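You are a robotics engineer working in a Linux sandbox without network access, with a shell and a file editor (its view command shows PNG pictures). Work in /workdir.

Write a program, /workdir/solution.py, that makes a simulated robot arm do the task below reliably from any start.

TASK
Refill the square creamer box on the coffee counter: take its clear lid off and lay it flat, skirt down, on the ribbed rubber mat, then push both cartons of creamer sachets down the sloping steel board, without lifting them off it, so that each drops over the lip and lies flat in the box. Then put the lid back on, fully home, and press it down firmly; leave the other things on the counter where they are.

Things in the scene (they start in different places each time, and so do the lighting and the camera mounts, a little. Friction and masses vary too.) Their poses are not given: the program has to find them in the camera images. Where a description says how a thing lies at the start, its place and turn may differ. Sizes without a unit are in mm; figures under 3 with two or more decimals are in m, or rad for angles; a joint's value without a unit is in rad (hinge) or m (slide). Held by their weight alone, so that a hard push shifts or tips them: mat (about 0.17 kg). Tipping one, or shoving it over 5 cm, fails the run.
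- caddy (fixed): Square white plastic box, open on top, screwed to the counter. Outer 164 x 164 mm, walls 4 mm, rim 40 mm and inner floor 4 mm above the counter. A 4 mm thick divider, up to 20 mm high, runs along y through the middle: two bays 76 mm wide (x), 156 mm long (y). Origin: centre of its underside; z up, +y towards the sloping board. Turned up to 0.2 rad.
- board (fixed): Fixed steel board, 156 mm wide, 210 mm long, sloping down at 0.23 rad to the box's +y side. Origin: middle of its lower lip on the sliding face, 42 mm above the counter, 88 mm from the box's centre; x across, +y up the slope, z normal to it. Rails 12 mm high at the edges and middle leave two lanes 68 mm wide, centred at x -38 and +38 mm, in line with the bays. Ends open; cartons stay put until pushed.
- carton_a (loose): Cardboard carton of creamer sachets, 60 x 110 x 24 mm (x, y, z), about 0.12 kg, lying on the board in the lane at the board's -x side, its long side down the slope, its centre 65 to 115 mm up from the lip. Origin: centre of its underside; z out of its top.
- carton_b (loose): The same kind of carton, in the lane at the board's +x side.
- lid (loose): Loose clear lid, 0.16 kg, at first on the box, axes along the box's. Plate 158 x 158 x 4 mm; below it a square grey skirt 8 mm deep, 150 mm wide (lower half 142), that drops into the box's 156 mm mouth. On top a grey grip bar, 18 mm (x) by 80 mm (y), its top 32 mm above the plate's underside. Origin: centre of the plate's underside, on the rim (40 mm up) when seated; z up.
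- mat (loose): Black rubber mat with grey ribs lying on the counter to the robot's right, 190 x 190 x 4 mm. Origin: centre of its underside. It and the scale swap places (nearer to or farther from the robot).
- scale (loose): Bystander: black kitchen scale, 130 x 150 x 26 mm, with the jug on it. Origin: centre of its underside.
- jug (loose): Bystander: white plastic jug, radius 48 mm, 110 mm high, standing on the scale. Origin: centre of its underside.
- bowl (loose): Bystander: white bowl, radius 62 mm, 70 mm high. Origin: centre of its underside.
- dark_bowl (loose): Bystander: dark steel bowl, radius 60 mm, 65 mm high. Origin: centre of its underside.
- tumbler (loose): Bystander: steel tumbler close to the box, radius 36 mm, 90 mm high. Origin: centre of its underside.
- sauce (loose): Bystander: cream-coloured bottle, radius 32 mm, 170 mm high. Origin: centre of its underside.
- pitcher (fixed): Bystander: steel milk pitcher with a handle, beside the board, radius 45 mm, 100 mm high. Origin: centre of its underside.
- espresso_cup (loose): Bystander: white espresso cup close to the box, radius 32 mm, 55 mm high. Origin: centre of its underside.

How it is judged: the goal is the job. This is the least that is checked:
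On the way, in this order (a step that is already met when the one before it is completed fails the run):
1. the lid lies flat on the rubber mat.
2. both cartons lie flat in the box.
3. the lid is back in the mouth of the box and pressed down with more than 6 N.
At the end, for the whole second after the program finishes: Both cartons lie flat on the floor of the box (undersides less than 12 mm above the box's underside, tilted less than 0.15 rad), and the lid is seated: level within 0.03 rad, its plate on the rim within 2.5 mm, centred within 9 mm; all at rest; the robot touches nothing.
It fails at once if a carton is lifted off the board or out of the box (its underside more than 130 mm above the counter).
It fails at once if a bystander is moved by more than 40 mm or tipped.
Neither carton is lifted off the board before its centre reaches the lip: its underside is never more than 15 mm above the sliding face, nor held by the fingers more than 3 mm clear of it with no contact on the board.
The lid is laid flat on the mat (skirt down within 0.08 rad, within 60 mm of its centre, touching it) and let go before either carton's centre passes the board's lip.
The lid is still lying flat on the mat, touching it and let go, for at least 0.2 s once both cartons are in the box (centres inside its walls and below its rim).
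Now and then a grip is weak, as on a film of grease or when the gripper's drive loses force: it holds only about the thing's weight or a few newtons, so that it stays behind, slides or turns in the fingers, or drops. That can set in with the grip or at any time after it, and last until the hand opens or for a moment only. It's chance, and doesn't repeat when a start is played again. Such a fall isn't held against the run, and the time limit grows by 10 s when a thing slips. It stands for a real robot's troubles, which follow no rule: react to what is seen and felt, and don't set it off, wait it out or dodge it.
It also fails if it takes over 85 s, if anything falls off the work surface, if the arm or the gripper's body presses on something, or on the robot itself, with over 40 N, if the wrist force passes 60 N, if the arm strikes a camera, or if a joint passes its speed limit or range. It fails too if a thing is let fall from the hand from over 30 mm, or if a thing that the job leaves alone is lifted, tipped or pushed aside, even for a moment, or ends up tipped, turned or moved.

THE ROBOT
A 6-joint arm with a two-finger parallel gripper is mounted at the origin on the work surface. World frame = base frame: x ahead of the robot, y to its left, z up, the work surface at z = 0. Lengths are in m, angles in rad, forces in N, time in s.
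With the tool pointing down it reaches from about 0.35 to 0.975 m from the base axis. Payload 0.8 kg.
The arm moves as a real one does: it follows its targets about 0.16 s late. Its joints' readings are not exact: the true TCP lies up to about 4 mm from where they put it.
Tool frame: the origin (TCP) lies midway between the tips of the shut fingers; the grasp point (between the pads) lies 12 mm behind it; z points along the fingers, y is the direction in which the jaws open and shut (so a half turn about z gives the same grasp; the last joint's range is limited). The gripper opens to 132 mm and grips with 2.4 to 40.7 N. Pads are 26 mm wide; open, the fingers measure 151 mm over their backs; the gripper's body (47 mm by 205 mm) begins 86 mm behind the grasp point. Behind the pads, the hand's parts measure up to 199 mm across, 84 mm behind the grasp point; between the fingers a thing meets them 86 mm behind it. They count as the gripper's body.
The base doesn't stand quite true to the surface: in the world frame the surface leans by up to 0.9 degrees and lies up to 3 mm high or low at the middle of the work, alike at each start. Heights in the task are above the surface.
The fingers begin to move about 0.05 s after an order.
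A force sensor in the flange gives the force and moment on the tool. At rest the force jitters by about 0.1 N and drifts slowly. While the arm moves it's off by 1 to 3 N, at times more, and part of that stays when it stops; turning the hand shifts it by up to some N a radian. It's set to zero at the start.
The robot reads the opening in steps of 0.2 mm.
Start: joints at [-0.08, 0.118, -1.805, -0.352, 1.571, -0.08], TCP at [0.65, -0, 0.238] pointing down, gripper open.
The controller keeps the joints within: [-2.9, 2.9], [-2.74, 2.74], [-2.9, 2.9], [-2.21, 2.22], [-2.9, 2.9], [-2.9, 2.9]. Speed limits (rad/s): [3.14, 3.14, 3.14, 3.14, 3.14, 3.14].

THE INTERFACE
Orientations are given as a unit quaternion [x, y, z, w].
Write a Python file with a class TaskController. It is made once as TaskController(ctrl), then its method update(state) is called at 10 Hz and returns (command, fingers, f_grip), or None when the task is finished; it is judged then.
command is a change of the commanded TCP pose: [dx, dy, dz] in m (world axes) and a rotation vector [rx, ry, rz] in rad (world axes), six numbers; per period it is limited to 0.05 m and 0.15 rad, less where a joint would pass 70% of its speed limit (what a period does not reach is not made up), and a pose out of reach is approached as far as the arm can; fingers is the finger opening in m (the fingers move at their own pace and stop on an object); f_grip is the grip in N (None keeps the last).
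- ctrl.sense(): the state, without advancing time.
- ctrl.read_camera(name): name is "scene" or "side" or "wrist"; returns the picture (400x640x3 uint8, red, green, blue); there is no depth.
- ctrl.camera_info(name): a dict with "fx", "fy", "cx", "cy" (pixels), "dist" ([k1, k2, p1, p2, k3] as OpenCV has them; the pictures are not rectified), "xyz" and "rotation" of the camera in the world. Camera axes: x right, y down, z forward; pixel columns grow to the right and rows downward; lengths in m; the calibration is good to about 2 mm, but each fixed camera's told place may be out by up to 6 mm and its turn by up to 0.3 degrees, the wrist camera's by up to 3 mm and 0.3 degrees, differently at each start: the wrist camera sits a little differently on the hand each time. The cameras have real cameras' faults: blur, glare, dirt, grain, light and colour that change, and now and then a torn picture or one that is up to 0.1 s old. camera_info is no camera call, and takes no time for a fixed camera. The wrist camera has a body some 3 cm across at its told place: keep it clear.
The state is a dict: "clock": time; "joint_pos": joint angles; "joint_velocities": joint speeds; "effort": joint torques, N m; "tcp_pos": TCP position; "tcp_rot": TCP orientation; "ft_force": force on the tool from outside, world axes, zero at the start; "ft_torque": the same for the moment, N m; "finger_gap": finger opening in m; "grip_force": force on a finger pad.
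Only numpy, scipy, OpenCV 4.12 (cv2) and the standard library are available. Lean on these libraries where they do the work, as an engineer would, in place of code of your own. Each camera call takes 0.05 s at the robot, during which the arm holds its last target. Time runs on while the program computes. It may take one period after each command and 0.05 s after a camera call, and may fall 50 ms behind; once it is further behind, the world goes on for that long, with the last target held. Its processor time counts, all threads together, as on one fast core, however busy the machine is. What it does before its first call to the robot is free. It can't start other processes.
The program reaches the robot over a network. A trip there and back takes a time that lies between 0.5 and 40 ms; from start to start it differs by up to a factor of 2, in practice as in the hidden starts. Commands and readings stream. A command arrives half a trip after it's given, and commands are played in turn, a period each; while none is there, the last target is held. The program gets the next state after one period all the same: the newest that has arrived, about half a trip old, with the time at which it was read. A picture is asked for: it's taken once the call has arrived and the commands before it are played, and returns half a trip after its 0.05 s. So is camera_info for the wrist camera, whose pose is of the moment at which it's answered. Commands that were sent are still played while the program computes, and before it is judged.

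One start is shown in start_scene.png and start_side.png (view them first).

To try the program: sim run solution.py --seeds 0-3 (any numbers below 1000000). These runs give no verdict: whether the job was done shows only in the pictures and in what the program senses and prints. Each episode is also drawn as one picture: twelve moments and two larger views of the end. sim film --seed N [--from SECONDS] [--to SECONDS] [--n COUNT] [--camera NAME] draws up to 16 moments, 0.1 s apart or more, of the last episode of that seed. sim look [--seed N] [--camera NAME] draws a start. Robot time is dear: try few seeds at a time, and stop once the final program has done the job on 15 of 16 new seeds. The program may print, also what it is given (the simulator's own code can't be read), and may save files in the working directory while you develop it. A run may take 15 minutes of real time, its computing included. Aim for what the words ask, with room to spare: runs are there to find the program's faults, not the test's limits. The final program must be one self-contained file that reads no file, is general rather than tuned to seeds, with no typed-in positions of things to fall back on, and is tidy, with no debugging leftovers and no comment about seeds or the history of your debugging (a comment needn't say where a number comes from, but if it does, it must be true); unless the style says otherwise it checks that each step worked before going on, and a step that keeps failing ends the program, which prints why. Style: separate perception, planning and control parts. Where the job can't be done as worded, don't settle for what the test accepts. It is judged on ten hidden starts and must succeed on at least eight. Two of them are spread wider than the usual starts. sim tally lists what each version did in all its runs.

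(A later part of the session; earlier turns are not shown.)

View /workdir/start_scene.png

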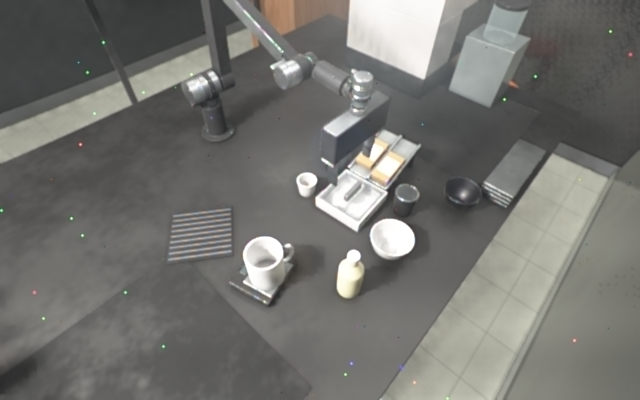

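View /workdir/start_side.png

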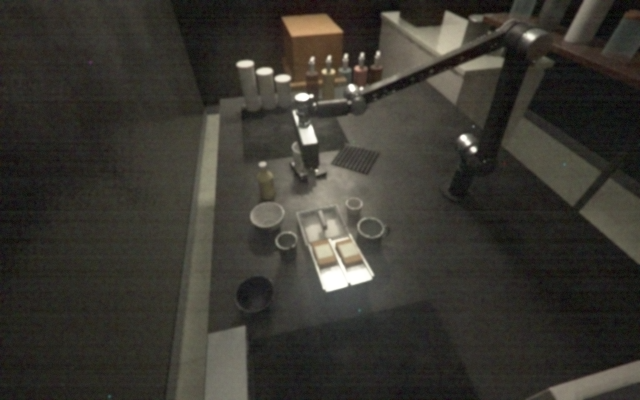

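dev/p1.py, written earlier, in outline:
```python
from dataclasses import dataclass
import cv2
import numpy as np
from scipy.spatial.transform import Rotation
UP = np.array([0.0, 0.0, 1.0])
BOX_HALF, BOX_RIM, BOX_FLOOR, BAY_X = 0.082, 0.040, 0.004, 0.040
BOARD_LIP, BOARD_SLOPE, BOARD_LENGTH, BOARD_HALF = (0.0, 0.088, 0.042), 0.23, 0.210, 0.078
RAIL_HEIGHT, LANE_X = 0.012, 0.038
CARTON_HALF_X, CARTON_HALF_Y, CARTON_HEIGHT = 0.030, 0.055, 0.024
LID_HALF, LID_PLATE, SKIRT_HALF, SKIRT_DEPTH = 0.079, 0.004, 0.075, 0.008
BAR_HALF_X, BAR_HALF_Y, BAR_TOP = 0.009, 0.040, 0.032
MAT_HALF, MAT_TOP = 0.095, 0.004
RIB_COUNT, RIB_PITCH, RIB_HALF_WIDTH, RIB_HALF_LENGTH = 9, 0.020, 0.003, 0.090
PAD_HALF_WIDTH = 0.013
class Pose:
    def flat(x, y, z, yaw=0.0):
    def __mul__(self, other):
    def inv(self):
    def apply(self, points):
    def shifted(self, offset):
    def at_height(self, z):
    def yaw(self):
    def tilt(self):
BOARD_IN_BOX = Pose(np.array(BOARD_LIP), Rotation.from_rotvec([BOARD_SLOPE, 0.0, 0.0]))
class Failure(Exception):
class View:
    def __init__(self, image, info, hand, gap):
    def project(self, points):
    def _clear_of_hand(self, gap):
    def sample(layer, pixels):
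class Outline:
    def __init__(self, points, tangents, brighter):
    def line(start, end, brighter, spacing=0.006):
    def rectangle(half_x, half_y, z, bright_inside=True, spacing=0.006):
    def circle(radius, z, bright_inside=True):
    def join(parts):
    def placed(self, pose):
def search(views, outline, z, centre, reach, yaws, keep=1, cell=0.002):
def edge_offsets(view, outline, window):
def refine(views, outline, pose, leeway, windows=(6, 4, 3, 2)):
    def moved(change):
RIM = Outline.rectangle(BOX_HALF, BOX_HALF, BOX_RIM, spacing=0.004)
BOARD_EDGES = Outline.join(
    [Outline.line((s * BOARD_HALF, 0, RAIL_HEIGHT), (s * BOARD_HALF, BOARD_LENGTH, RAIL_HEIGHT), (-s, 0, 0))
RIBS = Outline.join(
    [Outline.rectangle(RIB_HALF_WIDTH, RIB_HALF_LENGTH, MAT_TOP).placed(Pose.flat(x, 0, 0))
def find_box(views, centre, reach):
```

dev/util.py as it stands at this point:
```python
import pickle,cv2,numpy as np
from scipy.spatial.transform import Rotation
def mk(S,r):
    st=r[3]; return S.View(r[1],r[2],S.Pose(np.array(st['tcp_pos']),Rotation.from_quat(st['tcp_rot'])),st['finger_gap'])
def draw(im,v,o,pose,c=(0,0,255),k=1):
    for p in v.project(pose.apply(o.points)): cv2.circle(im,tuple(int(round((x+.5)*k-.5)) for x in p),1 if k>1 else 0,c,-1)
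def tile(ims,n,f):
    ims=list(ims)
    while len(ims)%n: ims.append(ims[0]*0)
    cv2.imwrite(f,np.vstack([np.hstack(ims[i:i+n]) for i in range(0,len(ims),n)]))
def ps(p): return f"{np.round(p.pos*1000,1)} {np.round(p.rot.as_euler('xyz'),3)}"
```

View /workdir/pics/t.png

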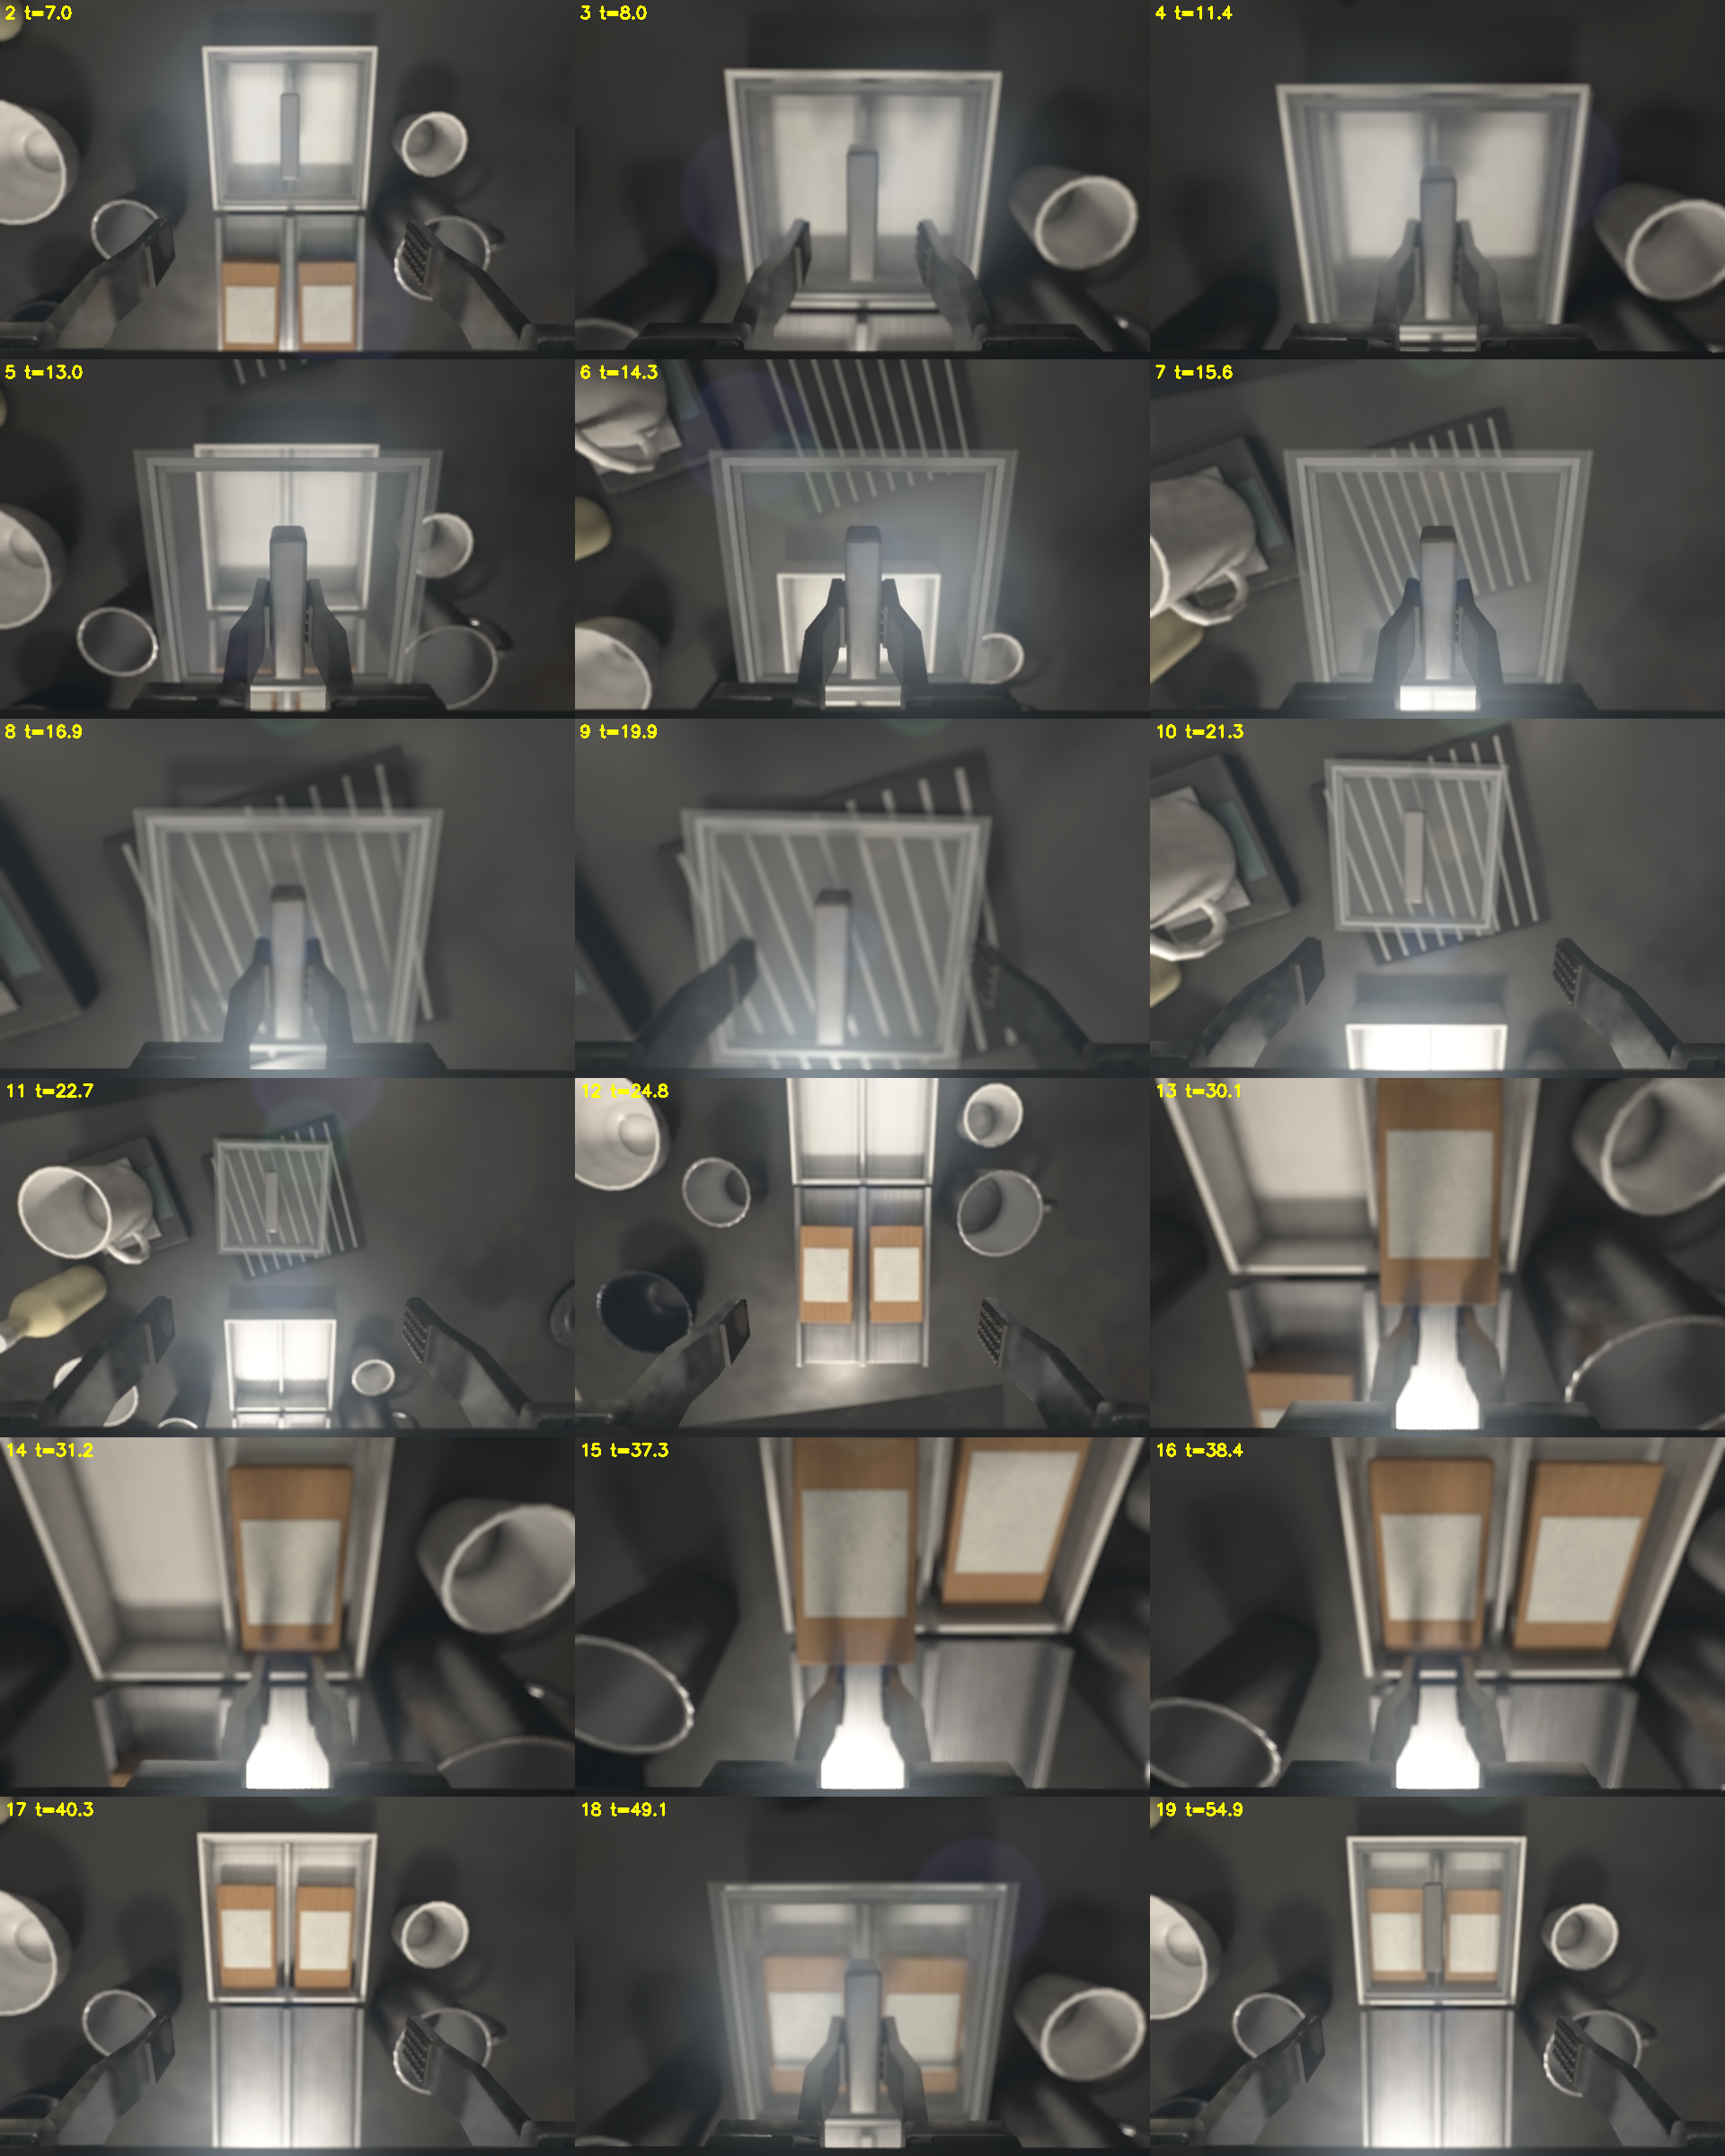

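```bash
cd /workdir/dev; cat > t2.py <<'E'
import p1 as S
from util import *
np.set_printoptions(suppress=True)
pics,log=pickle.load(open('data/run0.pkl','rb'))
box=S.Pose.flat(.4996,-.0052,0,-.1657)
for i in (2,3,4,5,12,13,14,16,17,19):
    v=mk(S,pics[i]); s,b=S.refine([v],S.RIM,box,(.01,.01,.004,0,0,.05)); print(i,round(s,2),ps(b))
def ortho(v,pose,half=.1,res=.00033):
    g=np.arange(-300,300)*res; X,Y=np.meshgrid(g,g)
    im=v.sample(v.rgb,v.project(pose.apply(np.dstack([X,Y,X*0]))))[...,::-1]
    im=np.clip((im-40)*1.8,0,255).astype('u1')
    for t in (0.079,0.075,0.071,0.065,0.009,0.04):
        for s in (-1,1):
            p=int(300+s*t/res); cv2.line(im,(p,150),(p,170),(0,0,255)); cv2.line(im,(150,p),(170,p),(0,0,255))
    return im
ims=[]
for i in (7,5,8):
    v=mk(S,pics[i]); p=v.hand*S.Pose(np.array([0,0,0.0075]),(Rotation.from_euler('z',-np.pi/2)*Rotation.from_euler('x',np.pi)).inv())
    s,p=S.refine([v],S.Outline.rectangle(.079,.079,.002),p,(.01,.01,.002,0,0,.05),(10,6,4,2)); print(s,ps(v.hand.inv()*p))
    ims.append(ortho(v,p))
for i in (10,11):
    v=mk(S,pics[i]); s,p=S.search([v],S.Outline.rectangle(.079,.079,.002),0.012,(.45,-.25),.03,np.arange(-.4,.1,.02))[0]
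    s,p=S.refine([v],S.Outline.rectangle(.079,.079,.002),p,(.01,.01,.002,0,0,.05)); print(s,ps(p))
    ims.append(ortho(v,p))
ims.append(ortho(mk(S,pics[2]),box.at_height(.04)))
tile(ims,3,'../pics/t.png')
E
python3 t2.py
```

View /workdir/pics/t.png

```text
2 1.0 [499.6  -5.2  -0.1] [ 0.     0.    -0.166]
3 0.52 [500.3  -2.   -7.1] [ 0.     0.    -0.172]
4 0.99 [499.   -5.5  -0.5] [ 0.     0.    -0.165]
5 0.92 [500.   -5.1  -0.8] [ 0.     0.    -0.166]
12 1.0 [500.1  -4.6  -0.4] [ 0.     0.    -0.166]
13 0.73 [499.1  -5.9  -0.7] [ 0.     0.    -0.159]
14 0.91 [499.   -4.9  -0.5] [ 0.    0.   -0.16]
16 0.92 [499.6  -3.8  -0.5] [ 0.     0.    -0.165]
17 1.0 [499.8  -5.9   0.2] [ 0.     0.    -0.167]
19 1.0 [500.1  -4.9   0.2] [ 0.     0.    -0.166]
0.9725125630696615 [0.8 0.6 3.7] [-3.142  0.    -1.569]
0.7604900598526001 [3.5 0.6 3.7] [-3.142  0.    -1.568]
0.8307139078776041 [1.3 0.7 3. ] [-3.142  0.    -1.568]
0.9074071737436148 [ 470.4 -260.1    6.2] [ 0.     0.    -0.191]
0.7270933297964243 [ 471.1 -254.1    5.5] [ 0.     0.    -0.191]
```

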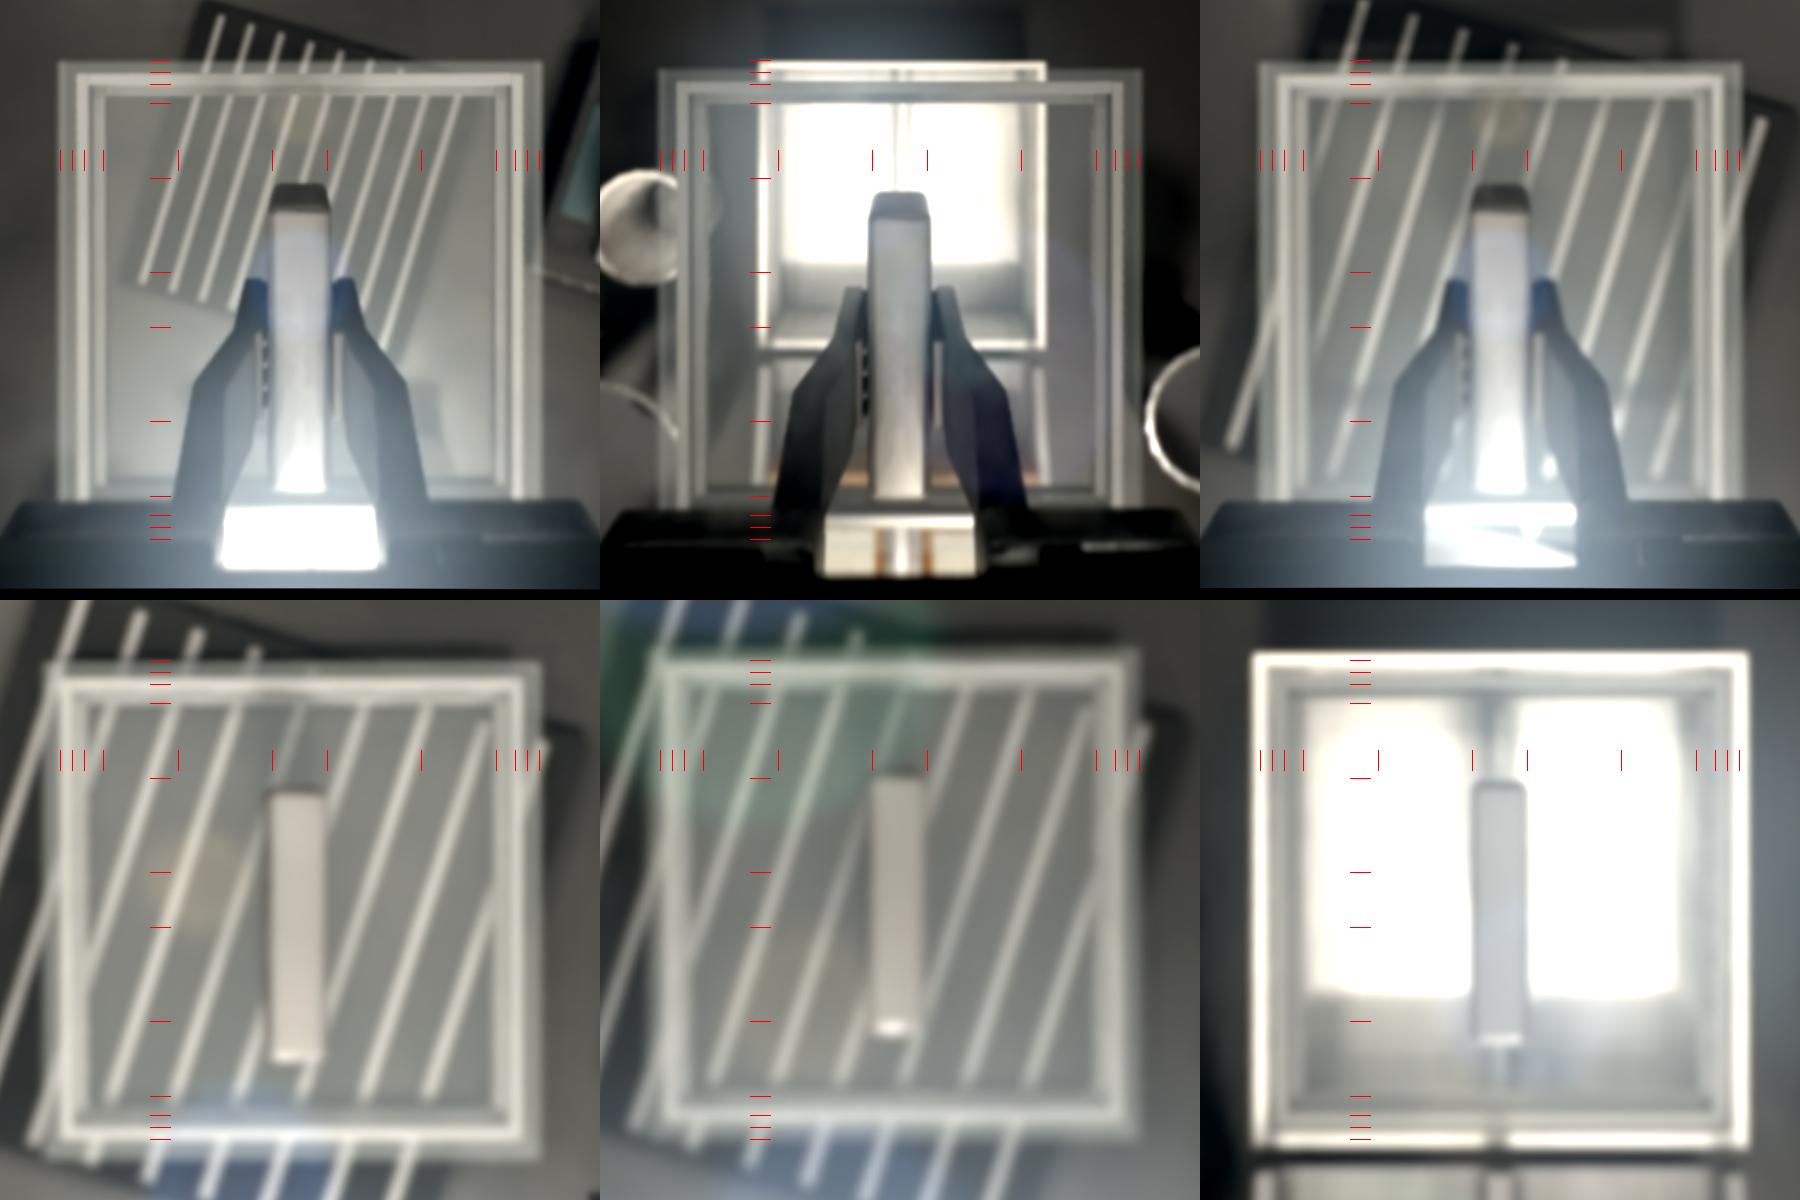

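```bash
cd /workdir/dev; cat > t3.py <<'E'
import p1 as S,time
from util import *
ims=[]
O=S.Outline
ring=lambda r,z,w:O.join([O.circle(r,z),O.circle(r-w,z,False)])
M={'jug':ring(.048,.136,.005),'cap':O.circle(.016,.17),'cup':ring(.032,.055,.005),'tum':ring(.036,.09,.004),'bowl':ring(.062,.07,.005)}
for k in range(0,9):
    r=pickle.load(open(f'data/probe{k}.pkl','rb'))
    rs=[r[i] for i in ((3,4,5,6) if k==0 else (0,1,2,3))]
    vs=[mk(S,x) for x in rs]
    for v in vs[:2]: v.clear[3:-3,3:-3]=1
    im=rs[0][1][...,::-1].copy(); t=time.process_time()
    for j,(n,o) in enumerate(M.items()):
        m=S.search(vs,o,0,(.58,-.15),.33,[0],keep=6,cell=0.003)
        nxt=[s for s,p in m if np.linalg.norm(p.pos-m[0][1].pos)>0.04]
        print(k,n,np.round([m[0][0]]+nxt[:1],2),m[0][1].pos.round(3)); draw(im,vs[0],o,m[0][1],[(0,0,255),(0,255,0),(255,0,0),(0,255,255),(255,0,255)][j])
    ims.append(cv2.resize(im[80:340,180:500],None,fx=2,fy=2))
print(time.process_time()-t)
tile(ims,3,'../pics/t.png')
E
python3 t3.py
```

View /workdir/pics/t.png

```text
0 jug [0.31 0.1 ] [ 0.661 -0.228  0.   ]
0 cap [0.57 0.31] [ 0.787 -0.135  0.   ]
0 cup [0.26 0.11] [0.313 0.096 0.   ]
0 tum [0.32 0.07] [0.607 0.18  0.   ]
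0 bowl [0.19 0.07] [0.769 0.006 0.   ]
1 jug [0.39 0.11] [ 0.649 -0.267  0.   ]
1 cap [0.69 0.3 ] [ 0.784 -0.153  0.   ]
1 cup [0.28 0.09] [ 0.475 -0.057  0.   ]
1 tum [0.33 0.09] [0.742 0.099 0.   ]
1 bowl [0.27 0.09] [ 0.829 -0.024  0.   ]
2 jug [0.33 0.09] [ 0.673 -0.294  0.   ]
2 cap [0.56 0.32] [ 0.775 -0.177  0.   ]
2 cup [0.19 0.11] [0.364 0.024 0.   ]
2 tum [0.29 0.08] [0.664 0.051 0.   ]
2 bowl [0.21 0.11] [ 0.775 -0.03   0.   ]
3 jug [0.19 0.09] [ 0.328 -0.288  0.   ]
3 cap [0.7  0.36] [ 0.787 -0.168  0.   ]
3 cup [0.27 0.12] [ 0.466 -0.087  0.   ]
3 tum [0.46 0.11] [ 0.754 -0.027  0.   ]
3 bowl [0.23 0.22] [ 0.889 -0.018  0.   ]
4 jug [0.26 0.08] [ 0.412 -0.294  0.   ]
4 cap [0.68 0.32] [ 0.763 -0.12   0.   ]
4 cup [0.3 0.1] [0.376 0.084 0.   ]
4 tum [0.28 0.08] [0.67  0.111 0.   ]
4 bowl [0.27 0.08] [0.748 0.051 0.   ]
5 jug [0.25 0.11] [ 0.295 -0.357  0.   ]
5 cap [0.6 0.4] [ 0.781 -0.159  0.   ]
5 cup [0.34 0.11] [ 0.439 -0.099  0.   ]
5 tum [0.45 0.1 ] [ 0.736 -0.03   0.   ]
5 bowl [0.24 0.23] [0.781 0.177 0.   ]
6 jug [0.41 0.09] [ 0.676 -0.264  0.   ]
6 cap [0.65 0.32] [ 0.82  -0.141  0.   ]
6 cup [0.27 0.11] [0.418 0.051 0.   ]
6 tum [0.3  0.09] [0.718 0.099 0.   ]
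6 bowl [0.29 0.17] [ 0.814 -0.003  0.   ]
7 jug [0.36 0.1 ] [ 0.619 -0.261  0.   ]
7 cap [0.57 0.3 ] [ 0.814 -0.12   0.   ]
7 cup [0.14 0.1 ] [0.31  0.045 0.   ]
7 tum [0.33 0.08] [0.607 0.099 0.   ]
7 bowl [0.26 0.2 ] [0.826 0.009 0.   ]
8 jug [0.34 0.1 ] [ 0.646 -0.273  0.   ]
8 cap [0.64 0.42] [ 0.766 -0.18   0.   ]
8 cup [0.28 0.12] [ 0.376 -0.066  0.   ]
8 tum [0.36 0.09] [ 0.652 -0.006  0.   ]
8 bowl [0.25 0.16] [ 0.805 -0.003  0.   ]
0.10429487000000015
```

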